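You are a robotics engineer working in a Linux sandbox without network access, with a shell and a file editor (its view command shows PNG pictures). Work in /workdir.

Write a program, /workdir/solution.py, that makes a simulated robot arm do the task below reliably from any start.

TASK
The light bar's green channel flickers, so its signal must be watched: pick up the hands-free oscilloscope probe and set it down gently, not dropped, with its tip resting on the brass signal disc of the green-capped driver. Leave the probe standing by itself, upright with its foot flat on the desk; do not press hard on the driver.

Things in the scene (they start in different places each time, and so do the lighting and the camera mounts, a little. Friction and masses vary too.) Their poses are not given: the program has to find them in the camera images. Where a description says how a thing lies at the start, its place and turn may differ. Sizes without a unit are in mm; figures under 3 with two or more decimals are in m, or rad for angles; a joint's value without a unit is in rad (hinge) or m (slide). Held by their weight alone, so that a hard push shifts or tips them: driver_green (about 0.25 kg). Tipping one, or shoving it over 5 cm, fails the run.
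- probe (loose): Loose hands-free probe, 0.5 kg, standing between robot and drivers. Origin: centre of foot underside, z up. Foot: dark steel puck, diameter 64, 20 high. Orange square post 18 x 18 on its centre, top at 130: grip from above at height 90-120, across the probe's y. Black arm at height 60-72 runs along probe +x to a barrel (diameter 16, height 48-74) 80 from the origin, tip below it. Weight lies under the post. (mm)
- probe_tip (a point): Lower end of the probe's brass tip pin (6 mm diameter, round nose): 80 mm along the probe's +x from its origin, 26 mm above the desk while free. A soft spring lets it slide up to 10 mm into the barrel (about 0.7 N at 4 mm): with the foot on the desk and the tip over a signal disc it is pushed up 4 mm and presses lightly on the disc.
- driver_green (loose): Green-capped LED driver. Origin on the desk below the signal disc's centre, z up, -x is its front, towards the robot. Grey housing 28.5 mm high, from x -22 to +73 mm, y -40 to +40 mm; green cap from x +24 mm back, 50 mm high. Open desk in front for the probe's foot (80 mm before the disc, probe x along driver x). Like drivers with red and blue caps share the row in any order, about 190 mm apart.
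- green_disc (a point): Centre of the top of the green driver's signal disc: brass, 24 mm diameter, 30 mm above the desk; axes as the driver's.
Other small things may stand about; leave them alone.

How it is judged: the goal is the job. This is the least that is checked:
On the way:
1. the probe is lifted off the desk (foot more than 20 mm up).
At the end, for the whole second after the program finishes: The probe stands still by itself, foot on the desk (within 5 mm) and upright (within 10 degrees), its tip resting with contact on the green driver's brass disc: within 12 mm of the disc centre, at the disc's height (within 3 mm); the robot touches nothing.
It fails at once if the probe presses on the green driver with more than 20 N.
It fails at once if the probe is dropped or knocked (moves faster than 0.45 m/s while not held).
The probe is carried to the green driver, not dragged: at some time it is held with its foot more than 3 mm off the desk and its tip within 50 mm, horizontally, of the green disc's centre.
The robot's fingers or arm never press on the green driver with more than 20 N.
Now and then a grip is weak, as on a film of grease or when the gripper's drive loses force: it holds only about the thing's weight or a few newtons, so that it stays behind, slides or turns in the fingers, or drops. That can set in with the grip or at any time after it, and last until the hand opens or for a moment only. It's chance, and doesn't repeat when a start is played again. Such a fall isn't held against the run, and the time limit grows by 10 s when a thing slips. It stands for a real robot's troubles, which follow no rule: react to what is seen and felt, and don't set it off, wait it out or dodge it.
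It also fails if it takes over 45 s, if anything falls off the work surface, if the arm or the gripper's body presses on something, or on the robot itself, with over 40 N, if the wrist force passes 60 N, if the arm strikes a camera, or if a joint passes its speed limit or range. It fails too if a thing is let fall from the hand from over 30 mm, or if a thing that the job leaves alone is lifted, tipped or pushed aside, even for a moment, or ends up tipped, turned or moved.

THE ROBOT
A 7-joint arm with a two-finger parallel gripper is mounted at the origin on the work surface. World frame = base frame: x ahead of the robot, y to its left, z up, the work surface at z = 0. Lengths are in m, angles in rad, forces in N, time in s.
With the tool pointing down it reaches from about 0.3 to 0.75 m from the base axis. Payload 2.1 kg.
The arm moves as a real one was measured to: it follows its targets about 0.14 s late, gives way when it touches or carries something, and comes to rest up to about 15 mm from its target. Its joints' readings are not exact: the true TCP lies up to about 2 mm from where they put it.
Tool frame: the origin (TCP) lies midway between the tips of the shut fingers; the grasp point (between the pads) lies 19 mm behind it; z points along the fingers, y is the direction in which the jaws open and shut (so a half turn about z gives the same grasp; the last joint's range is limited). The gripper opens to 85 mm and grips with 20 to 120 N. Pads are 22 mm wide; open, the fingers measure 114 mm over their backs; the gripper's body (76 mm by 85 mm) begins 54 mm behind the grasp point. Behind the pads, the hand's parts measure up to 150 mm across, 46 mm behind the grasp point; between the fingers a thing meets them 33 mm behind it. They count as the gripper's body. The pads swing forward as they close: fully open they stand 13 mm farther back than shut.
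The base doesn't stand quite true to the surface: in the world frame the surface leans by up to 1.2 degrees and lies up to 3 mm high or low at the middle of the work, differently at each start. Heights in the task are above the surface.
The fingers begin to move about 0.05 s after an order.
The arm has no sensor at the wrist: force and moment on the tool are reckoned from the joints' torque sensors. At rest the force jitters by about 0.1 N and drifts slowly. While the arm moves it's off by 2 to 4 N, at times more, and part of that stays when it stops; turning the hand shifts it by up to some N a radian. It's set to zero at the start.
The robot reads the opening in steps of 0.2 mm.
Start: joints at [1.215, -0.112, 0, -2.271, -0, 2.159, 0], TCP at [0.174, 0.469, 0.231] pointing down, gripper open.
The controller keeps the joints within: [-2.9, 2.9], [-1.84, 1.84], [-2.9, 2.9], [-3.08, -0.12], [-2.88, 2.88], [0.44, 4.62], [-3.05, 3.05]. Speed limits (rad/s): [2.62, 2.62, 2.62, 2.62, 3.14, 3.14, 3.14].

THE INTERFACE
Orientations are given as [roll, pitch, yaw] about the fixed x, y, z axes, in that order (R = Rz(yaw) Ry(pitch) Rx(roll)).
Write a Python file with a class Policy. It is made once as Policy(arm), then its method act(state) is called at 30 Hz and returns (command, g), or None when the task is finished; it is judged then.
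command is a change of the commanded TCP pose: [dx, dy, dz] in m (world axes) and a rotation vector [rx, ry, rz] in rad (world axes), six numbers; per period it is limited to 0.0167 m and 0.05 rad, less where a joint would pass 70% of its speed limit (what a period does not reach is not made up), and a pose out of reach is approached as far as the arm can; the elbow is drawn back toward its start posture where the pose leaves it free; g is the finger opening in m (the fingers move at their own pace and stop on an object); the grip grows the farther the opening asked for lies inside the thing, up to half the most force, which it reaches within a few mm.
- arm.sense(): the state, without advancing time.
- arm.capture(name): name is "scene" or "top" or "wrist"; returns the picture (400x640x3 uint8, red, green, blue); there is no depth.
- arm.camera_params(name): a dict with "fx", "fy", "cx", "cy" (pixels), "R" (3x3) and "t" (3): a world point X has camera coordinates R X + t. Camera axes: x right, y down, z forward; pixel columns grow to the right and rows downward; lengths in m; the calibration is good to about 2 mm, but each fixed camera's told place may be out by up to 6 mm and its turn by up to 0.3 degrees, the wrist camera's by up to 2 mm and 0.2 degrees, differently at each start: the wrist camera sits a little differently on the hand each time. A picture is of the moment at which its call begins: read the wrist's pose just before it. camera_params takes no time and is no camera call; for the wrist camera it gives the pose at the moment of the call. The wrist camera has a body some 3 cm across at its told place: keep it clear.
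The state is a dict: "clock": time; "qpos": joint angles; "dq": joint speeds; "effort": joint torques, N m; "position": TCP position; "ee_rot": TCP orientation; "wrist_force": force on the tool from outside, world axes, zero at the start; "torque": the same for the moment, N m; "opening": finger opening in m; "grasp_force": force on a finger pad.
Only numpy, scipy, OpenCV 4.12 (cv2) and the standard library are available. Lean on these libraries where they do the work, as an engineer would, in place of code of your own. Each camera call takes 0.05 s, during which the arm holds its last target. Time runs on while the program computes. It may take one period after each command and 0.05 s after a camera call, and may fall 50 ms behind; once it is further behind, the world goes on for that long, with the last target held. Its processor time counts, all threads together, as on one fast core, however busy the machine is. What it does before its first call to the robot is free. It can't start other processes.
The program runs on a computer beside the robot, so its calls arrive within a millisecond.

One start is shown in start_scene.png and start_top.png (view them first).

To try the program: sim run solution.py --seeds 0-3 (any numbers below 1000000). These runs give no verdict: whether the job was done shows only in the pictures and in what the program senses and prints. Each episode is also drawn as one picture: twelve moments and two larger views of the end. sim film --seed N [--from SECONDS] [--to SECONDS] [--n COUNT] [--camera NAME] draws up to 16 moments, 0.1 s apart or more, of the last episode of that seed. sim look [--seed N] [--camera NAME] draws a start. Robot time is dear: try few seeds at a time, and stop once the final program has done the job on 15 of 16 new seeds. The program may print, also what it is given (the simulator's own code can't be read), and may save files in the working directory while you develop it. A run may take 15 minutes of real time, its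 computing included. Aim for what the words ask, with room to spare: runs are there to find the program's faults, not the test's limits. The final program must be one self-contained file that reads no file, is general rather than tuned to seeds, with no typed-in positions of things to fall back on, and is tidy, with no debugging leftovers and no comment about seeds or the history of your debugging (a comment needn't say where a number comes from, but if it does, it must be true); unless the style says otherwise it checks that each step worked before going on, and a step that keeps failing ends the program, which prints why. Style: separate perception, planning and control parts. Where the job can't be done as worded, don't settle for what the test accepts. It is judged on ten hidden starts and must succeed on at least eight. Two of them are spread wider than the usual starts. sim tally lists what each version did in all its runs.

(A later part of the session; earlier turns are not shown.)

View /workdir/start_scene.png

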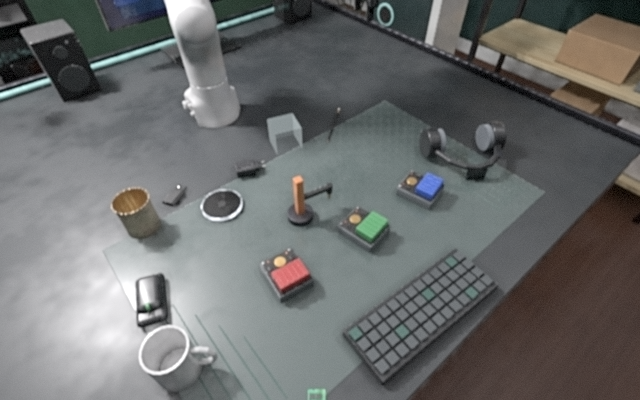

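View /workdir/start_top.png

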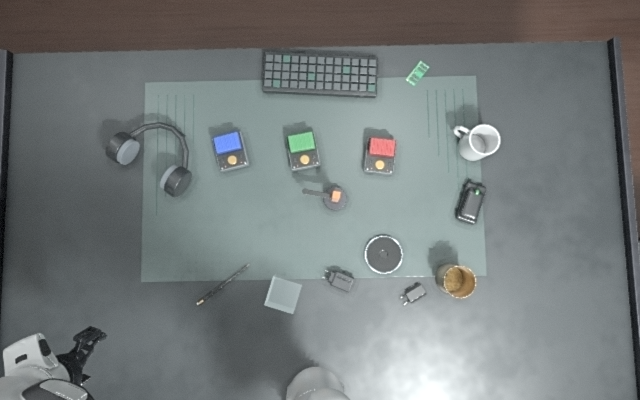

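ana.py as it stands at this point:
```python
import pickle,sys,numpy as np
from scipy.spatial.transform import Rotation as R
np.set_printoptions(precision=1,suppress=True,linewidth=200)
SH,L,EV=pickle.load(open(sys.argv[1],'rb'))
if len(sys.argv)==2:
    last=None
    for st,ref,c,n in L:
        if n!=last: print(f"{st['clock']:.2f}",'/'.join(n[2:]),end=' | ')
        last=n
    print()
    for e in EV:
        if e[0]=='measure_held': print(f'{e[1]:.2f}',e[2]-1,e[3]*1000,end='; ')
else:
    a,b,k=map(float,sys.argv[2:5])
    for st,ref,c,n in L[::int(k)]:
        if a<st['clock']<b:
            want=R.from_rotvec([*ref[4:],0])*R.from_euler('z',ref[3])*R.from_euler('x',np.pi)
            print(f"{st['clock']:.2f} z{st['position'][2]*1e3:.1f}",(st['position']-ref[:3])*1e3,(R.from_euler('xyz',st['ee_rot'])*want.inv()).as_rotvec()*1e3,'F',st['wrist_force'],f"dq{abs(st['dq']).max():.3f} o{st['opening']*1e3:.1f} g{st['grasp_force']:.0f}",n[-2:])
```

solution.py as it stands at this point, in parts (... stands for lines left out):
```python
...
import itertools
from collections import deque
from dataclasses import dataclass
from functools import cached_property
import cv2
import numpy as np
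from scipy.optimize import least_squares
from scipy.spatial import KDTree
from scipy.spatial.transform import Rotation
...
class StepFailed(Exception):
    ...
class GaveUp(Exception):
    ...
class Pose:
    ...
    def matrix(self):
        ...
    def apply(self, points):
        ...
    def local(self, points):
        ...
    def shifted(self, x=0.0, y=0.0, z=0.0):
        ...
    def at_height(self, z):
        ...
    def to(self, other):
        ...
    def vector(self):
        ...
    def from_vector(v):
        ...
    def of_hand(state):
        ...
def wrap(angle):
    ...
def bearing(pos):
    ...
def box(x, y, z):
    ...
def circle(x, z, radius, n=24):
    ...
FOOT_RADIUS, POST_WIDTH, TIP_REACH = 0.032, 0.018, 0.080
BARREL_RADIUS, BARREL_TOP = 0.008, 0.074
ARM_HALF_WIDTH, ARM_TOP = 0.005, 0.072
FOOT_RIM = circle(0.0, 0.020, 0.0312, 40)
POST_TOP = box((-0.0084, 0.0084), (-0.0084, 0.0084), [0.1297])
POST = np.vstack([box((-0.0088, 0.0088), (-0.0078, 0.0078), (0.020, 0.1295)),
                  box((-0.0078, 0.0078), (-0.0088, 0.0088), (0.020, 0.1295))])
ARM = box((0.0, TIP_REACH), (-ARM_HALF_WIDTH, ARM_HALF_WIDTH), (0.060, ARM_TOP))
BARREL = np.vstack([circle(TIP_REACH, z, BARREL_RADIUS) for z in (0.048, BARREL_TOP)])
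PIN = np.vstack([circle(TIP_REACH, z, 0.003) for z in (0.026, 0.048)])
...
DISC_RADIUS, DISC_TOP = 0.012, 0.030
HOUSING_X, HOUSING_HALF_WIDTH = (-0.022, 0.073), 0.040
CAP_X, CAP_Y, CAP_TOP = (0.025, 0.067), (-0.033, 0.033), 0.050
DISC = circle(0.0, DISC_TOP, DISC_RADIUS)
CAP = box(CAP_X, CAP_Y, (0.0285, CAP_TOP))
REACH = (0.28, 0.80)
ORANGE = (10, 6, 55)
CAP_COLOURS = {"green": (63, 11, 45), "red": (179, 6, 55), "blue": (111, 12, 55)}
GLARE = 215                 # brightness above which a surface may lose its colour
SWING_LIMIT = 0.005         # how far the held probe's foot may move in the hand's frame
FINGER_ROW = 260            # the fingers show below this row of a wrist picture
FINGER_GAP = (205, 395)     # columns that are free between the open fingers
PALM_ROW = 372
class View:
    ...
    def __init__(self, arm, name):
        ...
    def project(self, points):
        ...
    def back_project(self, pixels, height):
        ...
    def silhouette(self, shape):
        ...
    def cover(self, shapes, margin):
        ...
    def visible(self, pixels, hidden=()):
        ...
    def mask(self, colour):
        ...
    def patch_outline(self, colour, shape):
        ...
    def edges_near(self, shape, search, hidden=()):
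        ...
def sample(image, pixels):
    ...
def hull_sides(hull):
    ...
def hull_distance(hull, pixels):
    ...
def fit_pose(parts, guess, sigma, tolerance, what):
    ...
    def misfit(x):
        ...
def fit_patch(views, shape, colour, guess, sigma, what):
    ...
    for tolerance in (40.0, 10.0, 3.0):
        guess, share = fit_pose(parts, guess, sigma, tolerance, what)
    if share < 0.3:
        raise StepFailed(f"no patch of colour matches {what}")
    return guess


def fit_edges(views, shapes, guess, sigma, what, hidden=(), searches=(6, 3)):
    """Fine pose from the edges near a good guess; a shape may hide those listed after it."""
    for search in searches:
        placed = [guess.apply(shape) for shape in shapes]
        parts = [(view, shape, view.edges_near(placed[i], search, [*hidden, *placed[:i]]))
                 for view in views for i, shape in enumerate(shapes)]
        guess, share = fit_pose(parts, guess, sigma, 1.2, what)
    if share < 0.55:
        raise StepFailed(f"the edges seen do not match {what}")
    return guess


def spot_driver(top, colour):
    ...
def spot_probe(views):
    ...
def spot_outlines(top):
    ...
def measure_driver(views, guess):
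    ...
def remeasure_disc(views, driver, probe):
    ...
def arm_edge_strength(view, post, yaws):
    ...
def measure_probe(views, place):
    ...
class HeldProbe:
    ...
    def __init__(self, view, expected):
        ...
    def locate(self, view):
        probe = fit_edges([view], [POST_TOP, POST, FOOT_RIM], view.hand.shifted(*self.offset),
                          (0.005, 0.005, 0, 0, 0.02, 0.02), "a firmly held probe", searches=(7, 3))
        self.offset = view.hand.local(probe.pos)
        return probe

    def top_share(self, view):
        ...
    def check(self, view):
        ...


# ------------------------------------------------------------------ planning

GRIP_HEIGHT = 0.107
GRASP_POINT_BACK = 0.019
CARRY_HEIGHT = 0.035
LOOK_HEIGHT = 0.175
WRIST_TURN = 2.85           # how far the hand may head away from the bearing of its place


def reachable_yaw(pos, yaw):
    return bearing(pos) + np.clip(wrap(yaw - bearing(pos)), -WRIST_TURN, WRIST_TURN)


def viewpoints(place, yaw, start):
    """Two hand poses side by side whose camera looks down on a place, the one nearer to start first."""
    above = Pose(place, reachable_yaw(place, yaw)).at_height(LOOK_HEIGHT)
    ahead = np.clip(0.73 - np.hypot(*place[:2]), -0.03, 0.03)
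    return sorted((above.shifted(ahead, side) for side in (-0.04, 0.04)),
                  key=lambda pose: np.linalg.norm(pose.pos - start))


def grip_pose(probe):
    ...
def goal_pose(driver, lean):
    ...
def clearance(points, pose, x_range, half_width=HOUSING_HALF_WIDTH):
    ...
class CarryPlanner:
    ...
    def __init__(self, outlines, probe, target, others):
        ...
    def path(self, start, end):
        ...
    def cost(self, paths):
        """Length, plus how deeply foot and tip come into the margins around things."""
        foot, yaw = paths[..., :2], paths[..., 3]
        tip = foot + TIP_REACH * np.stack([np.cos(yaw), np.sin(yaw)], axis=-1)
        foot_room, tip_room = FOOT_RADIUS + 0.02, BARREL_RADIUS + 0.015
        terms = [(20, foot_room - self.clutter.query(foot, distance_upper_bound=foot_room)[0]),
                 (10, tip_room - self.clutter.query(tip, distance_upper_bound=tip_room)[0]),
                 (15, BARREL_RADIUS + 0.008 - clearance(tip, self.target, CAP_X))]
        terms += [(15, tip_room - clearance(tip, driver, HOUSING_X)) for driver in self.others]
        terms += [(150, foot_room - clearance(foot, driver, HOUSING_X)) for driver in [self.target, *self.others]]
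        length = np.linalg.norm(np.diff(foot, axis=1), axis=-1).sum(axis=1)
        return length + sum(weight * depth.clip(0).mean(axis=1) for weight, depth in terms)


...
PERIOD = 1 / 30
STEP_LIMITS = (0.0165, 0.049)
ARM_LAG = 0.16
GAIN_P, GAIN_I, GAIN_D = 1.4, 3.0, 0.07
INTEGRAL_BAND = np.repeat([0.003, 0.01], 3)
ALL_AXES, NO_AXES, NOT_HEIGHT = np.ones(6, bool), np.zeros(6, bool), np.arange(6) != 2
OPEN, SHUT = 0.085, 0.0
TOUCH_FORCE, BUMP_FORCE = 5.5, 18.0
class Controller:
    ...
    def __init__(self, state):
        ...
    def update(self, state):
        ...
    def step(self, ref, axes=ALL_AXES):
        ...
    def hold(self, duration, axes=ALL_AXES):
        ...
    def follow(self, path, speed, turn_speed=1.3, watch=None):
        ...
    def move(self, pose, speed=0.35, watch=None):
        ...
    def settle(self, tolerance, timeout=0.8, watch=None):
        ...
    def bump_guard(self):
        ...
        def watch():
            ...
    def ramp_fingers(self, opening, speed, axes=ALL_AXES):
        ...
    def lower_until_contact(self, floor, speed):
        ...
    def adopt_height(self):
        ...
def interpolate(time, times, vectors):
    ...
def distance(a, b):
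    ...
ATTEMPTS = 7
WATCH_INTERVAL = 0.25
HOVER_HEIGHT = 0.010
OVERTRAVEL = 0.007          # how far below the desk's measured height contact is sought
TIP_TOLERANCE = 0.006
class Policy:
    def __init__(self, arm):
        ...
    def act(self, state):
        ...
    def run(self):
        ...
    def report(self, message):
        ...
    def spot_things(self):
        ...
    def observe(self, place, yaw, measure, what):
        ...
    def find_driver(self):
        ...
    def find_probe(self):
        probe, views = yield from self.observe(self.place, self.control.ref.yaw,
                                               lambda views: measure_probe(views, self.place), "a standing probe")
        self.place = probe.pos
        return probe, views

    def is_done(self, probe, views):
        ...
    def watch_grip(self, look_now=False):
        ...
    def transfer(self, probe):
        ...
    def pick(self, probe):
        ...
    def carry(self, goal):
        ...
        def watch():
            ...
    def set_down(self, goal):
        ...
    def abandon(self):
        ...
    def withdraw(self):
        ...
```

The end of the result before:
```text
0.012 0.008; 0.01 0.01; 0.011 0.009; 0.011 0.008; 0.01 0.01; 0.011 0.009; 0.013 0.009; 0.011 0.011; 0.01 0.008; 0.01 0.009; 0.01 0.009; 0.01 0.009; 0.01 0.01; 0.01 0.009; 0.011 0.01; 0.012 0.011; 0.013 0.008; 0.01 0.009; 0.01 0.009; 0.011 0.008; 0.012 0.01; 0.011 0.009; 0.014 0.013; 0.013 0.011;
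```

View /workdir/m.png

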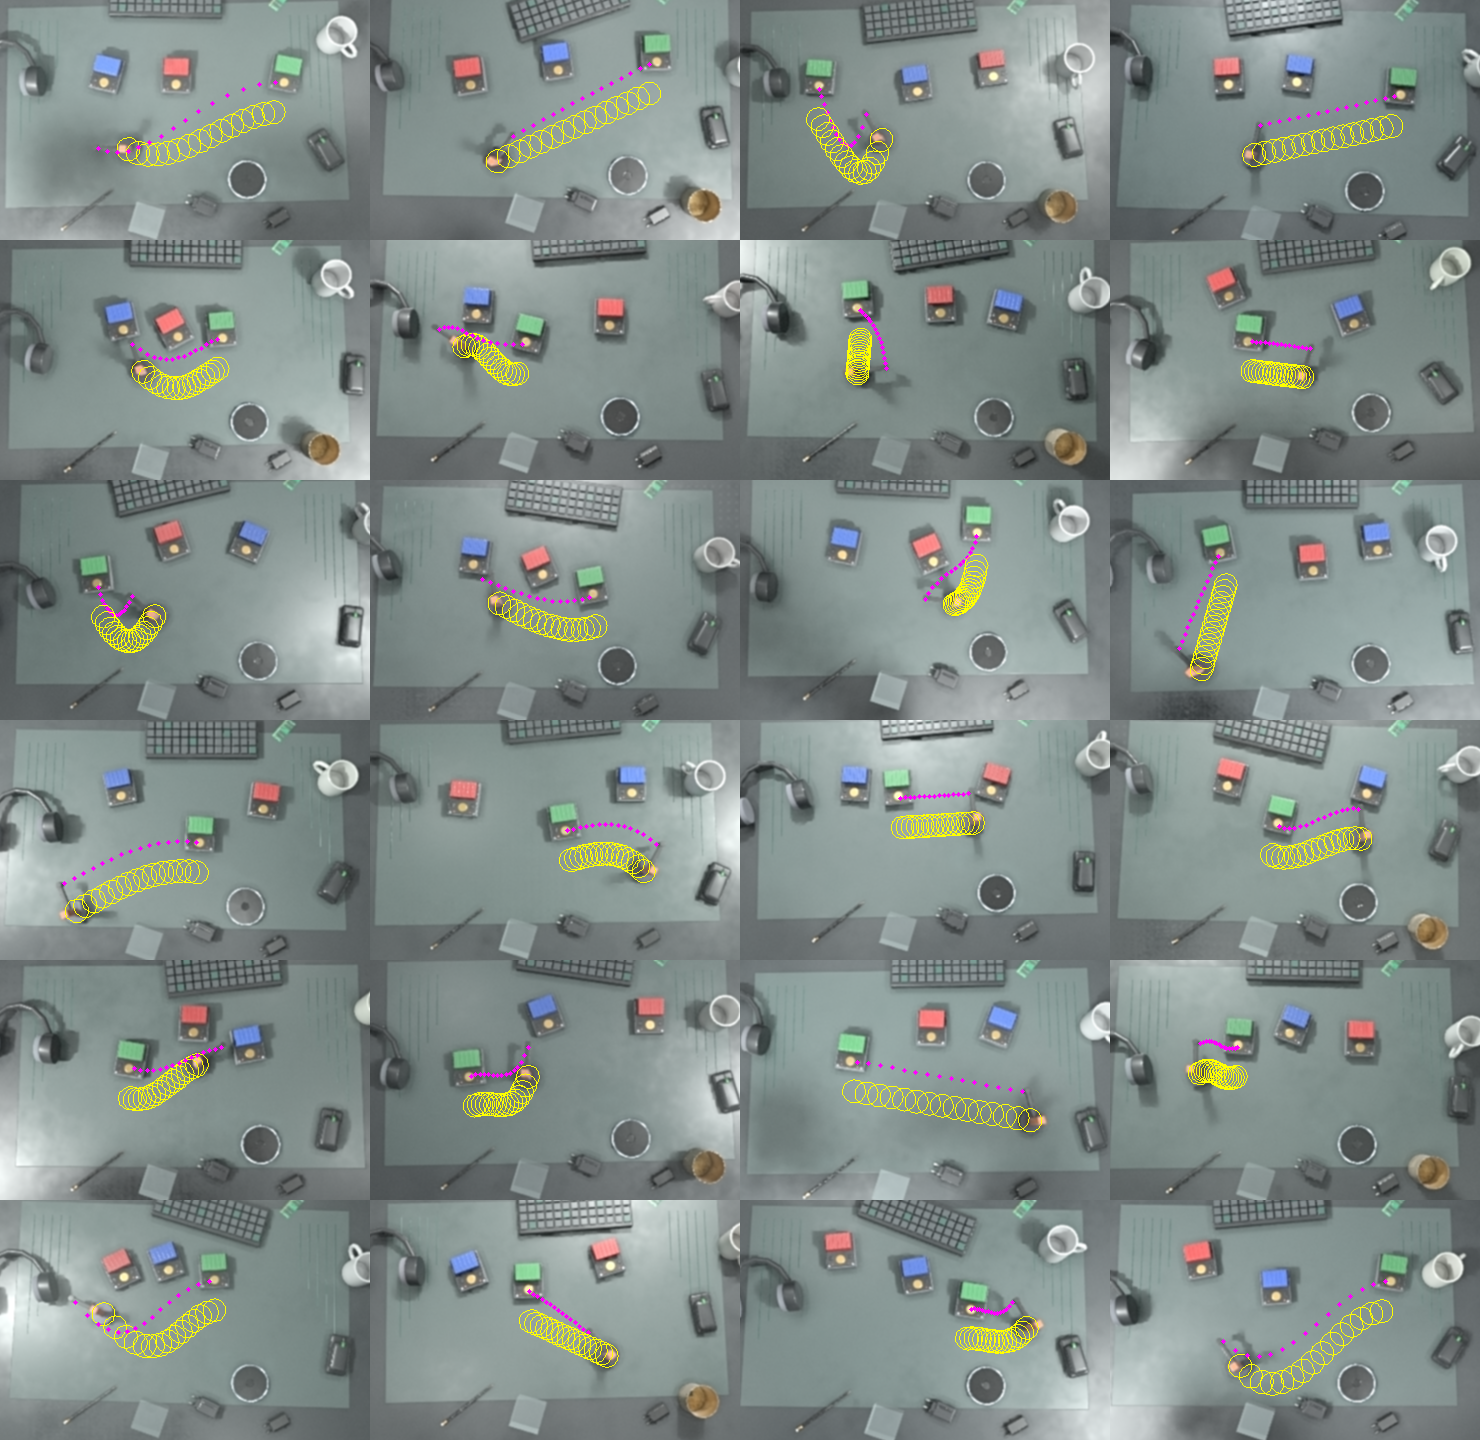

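```bash
cd /workdir; sed -i 's/terms = \[(20, foot_room/terms = [(10, foot_room/; s/(10, tip_room - self.clutter/(5, tip_room - self.clutter/' solution.py; cat solution.py wrap.txt > dev.py; sim run dev.py --seeds 151,158,123,143,128 | cut -c1-260
```

```text
seed 151: ran (21.03 s)
  peaks (forces smoothed over 0.04 s; joint_speed as a share of its limit): {'wrist_N': 6.32, 'joint_speed': 0.41}
  printed:
    0.00 spot_probe 40ms [0.54  0.228 0.   ]
    4.45 measure_driver 59ms [ 0.642  -0.0869 -0.0005  0.1112  0.      0.    ]
    6.95 measure_probe 111ms [ 0.5416  0.2204 -0.006   1.1388 -0.0111 -0.0228]
    19.68 measure_probe 80ms [ 0.5641 -0.0945 -0.0021  0.1091 -0.0064 -0.0265]
    19.68 remeasure_disc 8ms [ 0.6415 -0.086  -0.0005  0.1112  0.      0.    ]
    19.7 s: done: the probe stands flat, its tip 1.4 mm from the disc's centre
    held [ 0.0025 -0.001  -0.0872  0.001 ] range [  2.0486  -1.6901 -87.2636   1.    ] [  2.4997  -0.9563 -87.2461   1.    ] {'last': np.float64(1.0), 'the signal disc': 1.0, "the probe's post": 0.92, 'a firmly held probe': 0.65}
    data/r2252389.pkl
seed 158: ran (17.53 s)
  peaks (forces smoothed over 0.04 s; joint_speed as a share of its limit): {'wrist_N': 7.49, 'joint_speed': 0.47}
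  printed:
    0.00 spot_probe 52ms [0.372 0.21  0.   ]
    3.82 measure_driver 54ms [ 0.6021  0.1799 -0.0025  0.0587  0.      0.    ]
    5.85 measure_probe 124ms [ 0.3794  0.2071 -0.0006 -0.6022 -0.0064  0.0006]
    16.18 measure_probe 84ms [ 0.5235  0.1756 -0.0015  0.056  -0.0051  0.0016]
    16.18 remeasure_disc 16ms [ 0.6016  0.1807 -0.0025  0.0587  0.      0.    ]
    16.2 s: done: the probe stands flat, its tip 1.9 mm from the disc's centre
    held [ 0.0016  0.001  -0.0873  0.001 ] range [  1.4217   0.5628 -87.2891   1.    ] [  1.5513   1.0908 -87.287    1.    ] {'last': np.float64(1.0), 'the signal disc': 1.0, "the probe's post": 0.87, 'a firmly held probe': 0.79}
    data/r2252402.pkl
seed 123: ran (18.49 s, 0.09 s of it while the program computed)
  peaks (forces smoothed over 0.04 s; joint_speed as a share of its limit): {'wrist_N': 7.27, 'joint_speed': 0.51}
  printed:
    0.00 spot_probe 52ms [0.432 0.    0.   ]
    4.15 measure_driver 58ms [ 0.5865  0.0445  0.0034 -0.1396  0.      0.    ]
    5.95 measure_probe 154ms [ 0.4303 -0.0062  0.0024  0.8676  0.0048  0.01  ]
    17.14 measure_probe 76ms [ 0.5082  0.0562  0.0031 -0.1447  0.0061  0.0084]
    17.14 remeasure_disc 8ms [ 0.5861  0.0454  0.0034 -0.1396  0.      0.    ]
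    17.1 s: done: the probe stands flat, its tip 1.8 mm from the disc's centre
    held [ 0.0002 -0.0003 -0.087   0.001 ] range [  0.1387  -1.1074 -87.0501   1.    ] [  0.7345  -0.222  -87.0414   1.    ] {'last': np.float64(1.0), 'the signal disc': 1.0, "the probe's post": 0.91, 'a firmly held probe': 0.71}
    data/r2252357.pkl
seed 143: ran (16.85 s, 0.05 s of it while the program computed)
  peaks (forces smoothed over 0.04 s; joint_speed as a share of its limit): {'wrist_N': 6.39, 'joint_speed': 0.24}
  printed:
    0.00 spot_probe 36ms [0.534 0.084 0.   ]
    3.42 measure_driver 46ms [0.5323 0.2351 0.0005 0.0847 0.     0.    ]
    5.02 measure_probe 91ms [ 0.5316  0.0816 -0.0012 -0.0756  0.0202 -0.0138]
    15.45 measure_probe 87ms [ 0.4533  0.2286  0.0001  0.086   0.0204 -0.0113]
    15.45 remeasure_disc 12ms [0.5323 0.2359 0.0005 0.0847 0.     0.    ]
    15.4 s: done: the probe stands flat, its tip 1.0 mm from the disc's centre
    held [-0.0004 -0.0005 -0.0871  0.001 ] range [ -0.4885  -0.5384 -87.0941   1.    ] [ -0.2298  -0.1806 -87.0835   1.    ] {'last': np.float64(0.9661016949152542), 'the signal disc': 0.97, "the probe's post": 0.89, 'a firmly held probe': 0.77}
    data/r2252387.pkl
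seed 128: ran (20.87 s, 0.17 s of it while the program computed)
  peaks (forces smoothed over 0.04 s; joint_speed as a share of its limit): {'wrist_N': 7.47, 'joint_speed': 0.65}
  printed:
    0.00 spot_probe 32ms [ 0.498 -0.096  0.   ]
    4.85 measure_driver 44ms [ 0.689  -0.1626 -0.0045 -0.0398  0.      0.    ]
    6.85 measure_probe 152ms [ 0.4933 -0.0978 -0.0032  1.4052  0.0053  0.004 ]
    19.44 measure_probe 128ms [ 0.61   -0.1583 -0.0041 -0.0362  0.0037  0.0033]
    19.44 remeasure_disc 16ms [ 0.6887 -0.1619 -0.0045 -0.0398  0.      0.    ]
    19.4 s: done: the probe stands flat, its tip 1.4 mm from the disc's centre
    held [-0.0019  0.0014 -0.0875  0.001 ] range [ -2.2338   0.0832 -87.5168   1.    ] [ -1.5688   1.5258 -87.5116   1.    ] {'last': np.float64(1.0), 'the signal disc': 1.0, "the probe's post": 0.91, 'a firmly held probe': 0.75}
    data/r2252816.pkl
seed 123 drawn, picture: /workdir/pics/film_13_123.png
seed 128 drawn, picture: /workdir/pics/film_13_128.png
seed 143 drawn, picture: /workdir/pics/film_13_143.png
seed 151 drawn, picture: /workdir/pics/film_13_151.png
seed 158 drawn, picture: /workdir/pics/film_13_158.png
5 run
```

```bash
cd /workdir; python3 - <<'E'
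s=open('solution.py').read()
def rep(a,b):
    global s
    assert s.count(a)==1,a
    s=s.replace(a,b)
rep("np.clip(0.73 - np.hypot(*place[:2]), -0.03, 0.03)","np.clip(LOOK_REACH - np.hypot(*place[:2]), -0.06, 0.03)")
rep("LOOK_HEIGHT = 0.175\n","LOOK_HEIGHT, LOOK_REACH = 0.175, 0.70\n")
rep("hidden=(), searches=(6, 3)):","hidden=(), searches=(6, 3), least_share=0.55):")
rep("if share < 0.55:","if share < least_share:")
rep('"a firmly held probe", searches=(7, 3))','"a firmly held probe", least_share=0.45)')
rep("self.place = probe.pos\n","self.place = probe.pos.copy()\n")
open('solution.py','w').write(s)
E
cat solution.py wrap.txt - > inj.py <<'E'
_Q=Policy
class Policy(_Q):
    n=0; m=0
    def act(s,st):
        r=super().act(st); names=LOG[-1][3]
        if r is None: return r
        if names[-2:]==['carry','follow'] and s.n<=40: s.n+=1
        if 'set_down' in names: s.m+=1
        if (30<s.n<=40 or (s.n>40 and s.m==0 and s.held is s.h)) and r[1]==0:
            s.h=s.held; return r[0],0.0183
        if 4<s.m<9: return r[0],0.0183
        return r
E
sim run inj.py --seeds 100,151 | cut -c1-200
```

```text
seed 100: stopped at 45.00 s: out of time (45.0 s, 0.06 s of it while the program computed)
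  peaks (forces smoothed over 0.04 s; joint_speed as a share of its limit): {'wrist_N': 13.33, 'joint_speed': 0.42}
  printed:
    0.00 spot_probe 40ms [0.456 0.126 0.   ]
    5.25 measure_driver 56ms [ 0.6236 -0.2998 -0.0034 -0.2109  0.      0.    ]
    8.28 measure_probe 124ms [ 0.4502  0.1286 -0.001   1.5175  0.0003  0.0051]
    14.7 s: the probe has slid down in the fingers
    19.68 measure_probe 140ms [ 0.4354  0.0636 -0.0014  1.1778  0.0045  0.0079]
    23.1 s: the probe has slid down in the fingers
    27.79 measure_probe 84ms [ 0.4369  0.0632 -0.0014  1.1726  0.0055  0.0086]
    31.2 s: the probe has slid down in the fingers
    35.91 measure_probe 136ms [ 0.4385  0.0629 -0.0014  1.1715  0.0076  0.0073]
    39.3 s: the probe has slid down in the fingers
    44.02 measure_probe 104ms [ 0.4401  0.0624 -0.0014  1.17    0.0059  0.0072]
seed 151: stopped at 45.00 s: out of time (45.0 s)
  peaks (forces smoothed over 0.04 s; joint_speed as a share of its limit): {'wrist_N': 12.27, 'joint_speed': 0.41}
  printed:
    0.00 spot_probe 28ms [0.54  0.228 0.   ]
    4.45 measure_driver 32ms [ 0.642  -0.0869 -0.0005  0.1112  0.      0.    ]
    6.95 measure_probe 128ms [ 0.5416  0.2204 -0.006   1.1388 -0.0111 -0.0228]
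    12.3 s: the probe has slid down in the fingers
    16.68 measure_probe 112ms [ 0.5458  0.1092 -0.005   1.0319 -0.0087 -0.02  ]
    20.0 s: the probe has slid down in the fingers
    24.93 measure_probe 136ms [ 0.5473  0.1085 -0.0059  1.0064 -0.0051 -0.0178]
    28.1 s: the probe has slid down in the fingers
    33.05 measure_probe 84ms [ 0.5494  0.1075 -0.0055  1.0012 -0.0076 -0.0185]
    36.2 s: the probe has slid down in the fingers
    41.13 measure_probe 80ms [ 0.5511  0.1063 -0.006   0.9764 -0.0072 -0.0173]
    44.3 s: the probe has slid down in the fingers
seed 100 drawn, picture: /workdir/pics/film_15_100.png
seed 151 drawn, picture: /workdir/pics/film_15_151.png
2 run
```

```bash
cd /workdir; cat solution.py wrap.txt - > inj.py <<'E'
_Q=Policy
class Policy(_Q):
    n=0; m=0; h=0
    def act(s,st):
        r=super().act(st); names=LOG[-1][3]
        if r is None: return r
        if names[-2:]==['carry','follow']: s.n+=1
        if s.n==45 and s.h==0: s.h=s.held
        if 'set_down' in names: s.m+=1
        if (s.held is s.h or 4<s.m<9) and r[1]==0: return r[0],0.019
        return r
E
sim run inj.py --seeds 100 | cut -c1-200; sim film --seed 100 --from 13.5 --to 21 --n 12
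```

```text
seed 100: ran (33.26 s, 0.17 s of it while the program computed)
  peaks (forces smoothed over 0.04 s; joint_speed as a share of its limit): {'wrist_N': 32.85, 'joint_speed': 0.42}
  printed:
    0.00 spot_probe 36ms [0.456 0.126 0.   ]
    5.25 measure_driver 56ms [ 0.6236 -0.2998 -0.0034 -0.2109  0.      0.    ]
    8.28 measure_probe 136ms [ 0.4502  0.1286 -0.001   1.5175  0.0003  0.0051]
    15.3 s: the probe has slid down in the fingers
    20.17 measure_probe 84ms [ 0.4439  0.0006 -0.0016  0.9619  0.005   0.0057]
    28.4 s: the probe has slid down in the fingers
    31.82 measure_probe 136ms [ 0.5476 -0.284  -0.0015 -0.2223  0.0009  0.0043]
    31.82 remeasure_disc 16ms [ 0.6236 -0.2993 -0.0034 -0.2109  0.      0.    ]
    31.8 s: done: the probe stands flat, its tip 3.2 mm from the disc's centre
    held [ 0.0008 -0.0003 -0.0872  0.001 ] range [ -2.6753  -0.5205 -87.5243   0.    ] [  0.7796   0.2488 -87.2153   1.    ] {'last': np.float64(1.0), 'the signal disc': 1.0, "the probe's post": 0.9, 
    data/r2254955.pkl
seed 100 drawn, picture: /workdir/pics/film_16_100.png
1 run
picture: /workdir/pics/part_0_100.png
```

View /workdir/pics/part_0_100.png

```bash
cd /workdir; python3 ana.py data/r2254955.pkl 14.8 18.5 3;echo; python3 ana.py data/r2254955.pkl 27.7 30 1
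```

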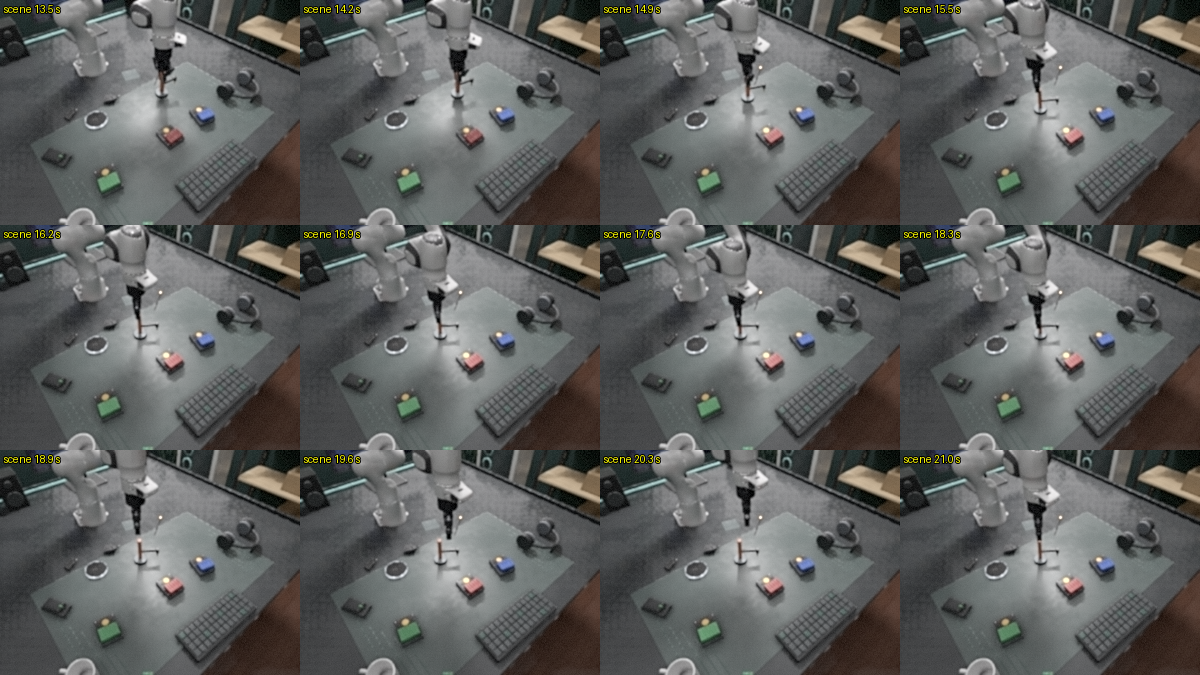

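```text
14.88 z121.6 [-1.2 17.7  0.2] [ 2.5  5.5 70.3] F [-1.6  1.9 -4.8] dq0.517 o17.4 g59 ['carry', 'follow']
14.98 z121.5 [-2.2 19.2  0.2] [-0.4  5.3 73.9] F [-0.6  1.2 -5. ] dq0.179 o17.4 g59 ['carry', 'follow']
15.13 z121.4 [-3.2 17.3  0.2] [ 1.4  4.  79.2] F [-0.8  0.1 -4. ] dq0.372 o17.4 g59 ['carry', 'follow']
15.23 z121.8 [-4.5 20.2  0.6] [-1.1  1.7 71.8] F [-1.2  1.1  0.1] dq0.237 o18.9 g0 ['carry', 'follow']
15.38 z124.5 [-2.9  7.5  3.4] [-0.2 -5.7 40.8] F [-1.5  1.2  0.1] dq0.130 o19.1 g0 ['abandon', 'hold']
15.48 z125.1 [-2.1  1.2  4. ] [-0.  -7.1 -4.1] F [-0.5  1.4  1. ] dq0.245 o19.1 g1 ['abandon', 'hold']
15.58 z125.6 [-1.4 -2.2  4.5] [ -0.1  -8.5 -12.2] F [-1.3 -0.5  1.9] dq0.008 o19.1 g0 ['abandon', 'hold']
15.68 z125.6 [-1.4 -1.5  7.5] [ -0.2  -8.6 -10.5] F [-0.6 -0.7  2.2] dq0.005 o19.1 g0 ['abandon', 'lower_until_contact']
15.78 z125.5 [-1.4 -1.5 10.4] [ -0.3  -8.3 -10.5] F [-0.1 -1.5  2.8] dq0.009 o19.1 g0 ['abandon', 'lower_until_contact']
15.88 z124.9 [-1.4 -1.4 12.8] [ -0.5  -7.3 -10.1] F [ 0.6 -0.1  2.9] dq0.034 o19.1 g0 ['abandon', 'lower_until_contact']
15.98 z123.3 [-1.1 -1.  14.2] [-1.  -6.6 -9. ] F [ 0.2 -0.2  1.7] dq0.064 o19.1 g0 ['abandon', 'lower_until_contact']
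16.08 z120.7 [-0.8 -0.7 14.6] [-1.6 -5.7 -8. ] F [-0.5 -0.4  1.8] dq0.078 o19.1 g1 ['abandon', 'lower_until_contact']
16.18 z117.8 [-0.7 -0.5 14.7] [-2.3 -4.4 -7.2] F [-0.3  0.1  2.6] dq0.079 o19.1 g1 ['abandon', 'lower_until_contact']
16.28 z115.0 [-0.5 -0.3 14.9] [-3.  -3.3 -6.4] F [-1.2  0.9  3.9] dq0.069 o19.1 g1 ['abandon', 'lower_until_contact']
16.38 z112.6 [-0.4 -0.1 15.5] [-3.5 -2.3 -5.5] F [-1.5  1.6  5. ] dq0.060 o19.1 g2 ['abandon', 'lower_until_contact']
16.48 z110.4 [-0.2 -0.1 16.3] [-4.1 -1.6 -4.1] F [-0.5  1.   4. ] dq0.069 o19.1 g1 ['abandon', 'lower_until_contact']
16.58 z107.6 [-0.1 -0.2 16.5] [-4.8 -0.3 -3. ] F [-1.3  1.9  3. ] dq0.084 o19.1 g1 ['abandon', 'lower_until_contact']
16.68 z104.1 [ 0.1 -0.4 16. ] [-5.5  0.6 -1.9] F [-0.3  2.   1.7] dq0.105 o19.1 g1 ['abandon', 'lower_until_contact']
16.78 z100.3 [ 0.4 -0.6 15.2] [-6.3  1.3 -0.9] F [-1.6  1.7  3.1] dq0.103 o19.1 g1 ['abandon', 'lower_until_contact']
16.88 z96.6 [ 0.6 -0.9 14.5] [-7.   1.4  0. ] F [-1.1  1.3  1.9] dq0.102 o19.1 g1 ['abandon', 'lower_until_contact']
16.98 z93.2 [ 0.5 -0.9 14. ] [-7.   1.3  0.5] F [-1.   1.5  2.5] dq0.101 o19.1 g0 ['abandon', 'lower_until_contact']
17.08 z90.1 [ 0.5 -0.9 14. ] [-6.   0.9  0.6] F [-1.8  1.3  2. ] dq0.087 o19.1 g0 ['abandon', 'lower_until_contact']
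17.18 z87.2 [ 0.4 -0.9 14.1] [-5.4  0.8  0.4] F [-2.4  1.   1.4] dq0.091 o19.1 g0 ['abandon', 'lower_until_contact']
17.28 z84.3 [ 0.5 -0.8 14.2] [-4.6  0.5  0.5] F [-0.8  1.6  1.4] dq0.088 o19.1 g0 ['abandon', 'lower_until_contact']
17.38 z81.3 [ 0.5 -0.7 14.2] [-4.1  0.3  0.3] F [-0.7  1.1  1.4] dq0.089 o19.1 g0 ['abandon', 'lower_until_contact']
17.48 z78.3 [ 0.5 -0.7 13.2] [-3.5  0.2  0.3] F [-0.8  0.6  1.7] dq0.089 o19.1 g0 ['withdraw', 'ramp_fingers']
17.58 z76.8 [ 1.4 -0.5 11.7] [-3.  -2.4  0.8] F [0.6 1.5 0.2] dq0.054 o17.5 g49 ['withdraw', 'ramp_fingers']
17.68 z76.2 [ 1.8 -0.7 11.1] [-2.9 -3.8  0.2] F [-1.  -0.1  1.2] dq0.029 o20.3 g0 ['withdraw', 'ramp_fingers']
17.78 z74.7 [ 1.3 -1.   9.6] [-3.  -1.8 -0.4] F [-0.8  0.3  0.8] dq0.037 o23.6 g0 ['withdraw', 'hold']
17.88 z73.5 [ 1.  -1.2  8.4] [-3.1 -0.4 -0.7] F [-0.4 -0.2  1.2] dq0.024 o31.0 g0 ['withdraw', 'hold']
17.98 z72.9 [ 0.8 -1.2  7.8] [-3.2  0.3 -0.7] F [-0.7  0.1  1.4] dq0.016 o45.7 g0 ['withdraw', 'hold']
18.08 z72.8 [ 0.8 -1.2 -3.2] [-3.2  0.4 -0.6] F [-0.9  0.1  1.6] dq0.015 o60.6 g0 ['move', 'follow']
18.18 z73.9 [  1.6  -0.9 -16.4] [-3.  -1.9 -0.1] F [-0.5  1.   0.1] dq0.061 o74.6 g0 ['move', 'follow']
18.28 z79.0 [  1.7  -0.6 -32.9] [-2.4  0.3  0.3] F [-0.9  0.2 -0.6] dq0.328 o84.8 g0 ['move', 'follow']
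18.38 z92.7 [  2.4  -0.4 -43.2] [-0.8  4.9 -0.2] F [-1.6  0.1 -0.1] dq0.614 o84.9 g0 ['move', 'follow']
18.48 z118.0 [  4.4   0.1 -39.5] [ 1.7  3.2 -0.4] F [ 0.2  0.6 -0. ] dq0.782 o84.9 g0 ['move', 'follow']

27.75 z119.3 [ 1.  -2.1 -0.4] [-3.1  0.5 -1. ] F [-3.   1.3 -1.9] dq0.040 o17.4 g59 ['carry', 'settle']
27.78 z119.3 [ 1.  -2.  -0.2] [-2.7  0.5 -2.7] F [-3.1  1.7 -1.8] dq0.057 o17.4 g59 ['move', 'follow']
27.87 z119.1 [ 0.9 -1.4  0.2] [-1.2  1.3 -4.7] F [-2.7  2.1 -2.7] dq0.033 o17.4 g59 ['move', 'follow']
27.90 z119.0 [ 0.9 -1.2  1. ] [-0.6  1.5 -4.5] F [-2.9  2.5 -2.8] dq0.036 o17.4 g59 ['move', 'follow']
27.93 z119.0 [ 1.  -0.9  2.1] [-0.2  1.3 -4.3] F [-2.7  2.2 -3. ] dq0.036 o17.4 g59 ['move', 'follow']
27.97 z118.9 [ 1.  -0.7  3.5] [ 0.2  1.2 -4.2] F [-2.2  2.2 -2.8] dq0.039 o17.4 g59 ['move', 'follow']
28.00 z118.8 [ 1.  -0.6  5.1] [ 0.7  1.1 -4.1] F [-2.5  1.9 -2.2] dq0.040 o17.4 g59 ['move', 'follow']
28.03 z118.6 [ 1.  -0.4  6.6] [ 1.3  1.2 -4.1] F [-3.   2.3  1.5] dq0.048 o18.3 g0 ['move', 'follow']
28.07 z118.7 [ 1.1 -0.4  8.6] [ 1.7  0.8 -4.2] F [-2.8  1.9  2.3] dq0.045 o18.9 g0 ['move', 'follow']
28.15 z119.6 [ 2.3 -0.4 11.5] [ 2.5 -2.  -4.4] F [-2.6  1.7  1.8] dq0.048 o19.1 g0 ['move', 'follow']
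28.18 z119.7 [ 2.6 -0.1 13.5] [ 2.9 -2.6 -4. ] F [-2.4  1.3  3.5] dq0.046 o19.1 g0 ['move', 'follow']
28.22 z119.3 [ 2.6  0.2 15.1] [ 3.6 -2.3 -3.7] F [-3.6  3.6 13.6] dq0.050 o17.7 g8 ['move', 'follow']
28.25 z119.6 [ 3.   0.3 17.3] [ 3.5 -3.5 -3.4] F [-2.6  1.   4.9] dq0.032 o16.0 g60 ['move', 'follow']
28.28 z119.5 [ 3.2  0.2 18.9] [ 3.3 -4.4 -3.5] F [-5.8  3.4 12.3] dq0.030 o16.0 g61 ['move', 'follow']
28.32 z119.4 [ 3.3  0.1 20.5] [ 3.4 -5.  -3.7] F [-5.1  4.  15.9] dq0.040 o16.0 g61 ['move', 'follow']
28.35 z119.4 [ 3.4  0.  20.5] [ 3.7 -5.5 -3.9] F [-5.4  3.9 16.2] dq0.044 o16.0 g61 ['abandon', 'hold']
28.43 z119.4 [ 3.6 -0.1 20.4] [ 4.4 -6.7 -4.3] F [-5.9  4.  18. ] dq0.038 o16.0 g61 ['abandon', 'hold']
28.47 z119.3 [ 3.7 -0.2 20.3] [ 4.5 -7.4 -4.5] F [-6.4  3.9 20.7] dq0.040 o16.0 g62 ['abandon', 'hold']
28.50 z119.2 [ 4.  -0.3 20.3] [ 4.2 -8.6 -4.6] F [-6.6  4.1 23.9] dq0.063 o16.0 g62 ['abandon', 'hold']
28.53 z119.2 [ 4.3 -0.5 20.2] [  3.7 -10.1  -4.7] F [-6.7  3.9 24.2] dq0.051 o16.0 g62 ['abandon', 'hold']
28.57 z119.2 [ 4.5 -0.6 20.2] [  3.6 -10.9  -4.8] F [-6.9  4.1 24. ] dq0.027 o16.0 g62 ['abandon', 'hold']
28.60 z119.2 [ 4.5 -0.6 20.2] [  3.8 -11.   -4.9] F [-6.8  4.2 24.5] dq0.024 o16.0 g62 ['abandon', 'hold']
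28.63 z119.1 [ 4.5 -0.6 20.2] [  4.1 -11.1  -5. ] F [-7.1  4.1 25.1] dq0.021 o16.0 g62 ['abandon', 'hold']
28.67 z119.1 [ 4.5 -0.6 21.2] [  4.3 -11.2  -5.1] F [-7.2  3.9 25.8] dq0.018 o16.0 g62 ['abandon', 'lower_until_contact']
28.70 z119.1 [ 4.5 -0.6 22.1] [  4.5 -11.2  -5.1] F [-7.3  3.9 26.4] dq0.021 o16.0 g62 ['abandon', 'lower_until_contact']
28.73 z119.1 [ 4.5 -0.6 23.1] [  4.7 -11.3  -5.2] F [-7.4  3.8 26.8] dq0.017 o16.0 g63 ['abandon', 'lower_until_contact']
28.77 z119.1 [ 4.5 -0.6 24.1] [  4.7 -11.3  -5.1] F [-7.4  4.2 27.4] dq0.021 o16.0 g63 ['abandon', 'lower_until_contact']
28.80 z119.1 [ 4.5 -0.6 25.1] [  4.7 -11.3  -4.8] F [-7.5  4.2 28. ] dq0.021 o16.0 g63 ['abandon', 'lower_until_contact']
28.83 z119.0 [ 4.5 -0.6 26.1] [  4.5 -11.1  -4.2] F [-7.8  4.  29. ] dq0.025 o16.0 g63 ['abandon', 'lower_until_contact']
28.87 z119.0 [ 4.4 -0.6 27.1] [  4.3 -10.9  -3.7] F [-7.7  4.2 29.6] dq0.027 o16.0 g63 ['abandon', 'lower_until_contact']
28.90 z119.0 [ 4.4 -0.6 28. ] [  4.1 -10.7  -3.5] F [-7.8  4.4 30.4] dq0.029 o16.0 g63 ['abandon', 'lower_until_contact']
28.93 z119.0 [ 4.4 -0.6 29. ] [  3.9 -10.6  -3.5] F [-8.2  4.6 31.3] dq0.033 o16.0 g63 ['abandon', 'lower_until_contact']
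28.97 z119.0 [ 4.4 -0.6 30. ] [  3.6 -10.5  -3.4] F [-8.2  4.7 32. ] dq0.032 o16.0 g63 ['abandon', 'lower_until_contact']
29.00 z118.9 [ 4.4 -0.6 30. ] [  3.4 -10.3  -3.3] F [-8.4  5.  33.1] dq0.034 o16.0 g63 ['withdraw', 'ramp_fingers']
29.03 z118.9 [ 4.4 -0.6 30. ] [  3.1 -10.2  -3.1] F [-8.5  5.1 33.8] dq0.034 o16.0 g63 ['withdraw', 'ramp_fingers']
29.07 z118.9 [ 4.4 -0.6 30. ] [  2.9 -10.   -3. ] F [-8.5  5.1 33.7] dq0.035 o16.0 g63 ['withdraw', 'ramp_fingers']
29.10 z118.9 [ 4.4 -0.6 29.9] [ 2.8 -9.9 -2.9] F [-8.4  5.2 33.5] dq0.035 o16.0 g63 ['withdraw', 'ramp_fingers']
29.13 z118.9 [ 4.4 -0.5 29.9] [ 2.6 -9.8 -2.9] F [-8.4  5.3 33.5] dq0.037 o16.0 g63 ['withdraw', 'ramp_fingers']
29.17 z118.9 [ 4.4 -0.6 29.9] [ 2.5 -9.8 -2.9] F [-8.   5.2 33.6] dq0.037 o16.4 g50 ['withdraw', 'ramp_fingers']
29.20 z118.8 [ 4.4 -0.5 29.9] [ 2.4 -9.7 -2.7] F [-6.8  4.6 31.2] dq0.041 o17.2 g25 ['withdraw', 'ramp_fingers']
29.23 z118.5 [ 4.4 -0.5 29.6] [ 2.4 -9.8 -2.6] F [-1.6  1.2  6.4] dq0.053 o18.3 g0 ['withdraw', 'ramp_fingers']
29.27 z115.4 [ 3.4 -0.  26.4] [ 3.5 -7.4 -2.5] F [-2.   2.4  3.3] dq0.173 o19.4 g0 ['withdraw', 'ramp_fingers']
29.30 z109.6 [ 1.7  0.6 20.7] [ 5.  -3.1 -2.6] F [-2.9  2.3  1.6] dq0.261 o20.5 g0 ['withdraw', 'hold']
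29.33 z102.5 [-0.2  1.2 13.5] [ 6.6  2.  -2.6] F [-2.6  1.5  0. ] dq0.321 o21.5 g0 ['withdraw', 'hold']
29.37 z94.6 [-2.   1.7  5.7] [ 8.   7.4 -2.6] F [-2.2  3.3  0.3] dq0.357 o23.4 g0 ['withdraw', 'hold']
29.40 z86.9 [-3.6  2.1 -2.1] [ 9.4 12.7 -2.5] F [-2.2  2.4  0.6] dq0.365 o27.9 g0 ['withdraw', 'hold']
29.43 z79.8 [-4.9  2.4 -9.2] [10.5 17.4 -2.3] F [-3.6  4.  -0.5] dq0.347 o32.7 g0 ['withdraw', 'hold']
29.47 z73.6 [ -5.8   2.6 -15.4] [11.4 21.4 -2.1] F [-1.4  2.9 -0.6] dq0.308 o37.7 g0 ['withdraw', 'hold']
29.50 z68.4 [ -6.4   2.7 -20.6] [12.  24.5 -1.9] F [-1.3  1.9 -0.8] dq0.250 o42.8 g0 ['withdraw', 'hold']
29.53 z64.3 [ -6.9   2.8 -24.6] [12.4 26.8 -1.7] F [-2.7  1.7 -0.6] dq0.190 o47.7 g0 ['withdraw', 'hold']
29.57 z61.4 [-7.3  2.9 -0.7] [12.7 28.5 -1.6] F [-2.5  2.1 -0.5] dq0.129 o52.5 g0 ['move', 'follow']
29.60 z59.5 [-7.5  3.  -4.7] [12.9 29.3 -1.5] F [-3.   2.1 -0.5] dq0.083 o57.5 g0 ['move', 'follow']
29.63 z58.9 [-6.1  2.5 -8.7] [10.7 24.7 -1.3] F [-2.3  1.9 -0.8] dq0.346 o62.5 g0 ['move', 'follow']
29.67 z59.6 [ -3.    1.2 -12.6] [ 5.6 13.9 -1.1] F [-3.7  1.9 -1.1] dq0.367 o67.1 g0 ['move', 'follow']
29.70 z61.0 [ -0.1   0.  -16.6] [ 1.7  4.8 -0.9] F [-2.4  2.4  0.9] dq0.112 o71.8 g0 ['move', 'follow']
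29.73 z62.7 [  1.5  -0.5 -21.2] [ 0.9  1.3 -1. ] F [-2.3  2.6  0.8] dq0.091 o76.3 g0 ['move', 'follow']
29.77 z64.5 [  2.2  -0.6 -26.3] [ 1.7  0.9 -1.3] F [-2.4  2.3 -0. ] dq0.190 o80.6 g0 ['move', 'follow']
29.80 z66.7 [  2.4  -0.7 -31.6] [ 2.8  1.4 -1.7] F [-1.9  2.3 -0.1] dq0.175 o84.3 g0 ['move', 'follow']
29.83 z69.6 [  2.7  -0.9 -36.5] [ 3.   0.8 -1.8] F [-1.8  2.2 -0.6] dq0.172 o84.9 g0 ['move', 'follow']
29.87 z73.6 [  3.2  -1.4 -40.5] [ 2.3 -0.3 -1.6] F [-1.3  1.4 -1.4] dq0.233 o84.9 g0 ['move', 'follow']
29.90 z78.9 [  3.5  -1.7 -43.4] [ 1.8 -0.8 -1.4] F [-1.8  1.7 -1.5] dq0.359 o84.9 g0 ['move', 'follow']
29.93 z85.5 [  3.6  -1.7 -44.8] [ 2.2 -0.3 -1.4] F [-3.4  1.4 -1.4] dq0.485 o84.9 g0 ['move', 'follow']
29.97 z93.5 [  3.7  -1.5 -44.6] [ 3.1  0.4 -1.5] F [-2.   2.8 -0.9] dq0.547 o84.9 g0 ['move', 'follow']
```

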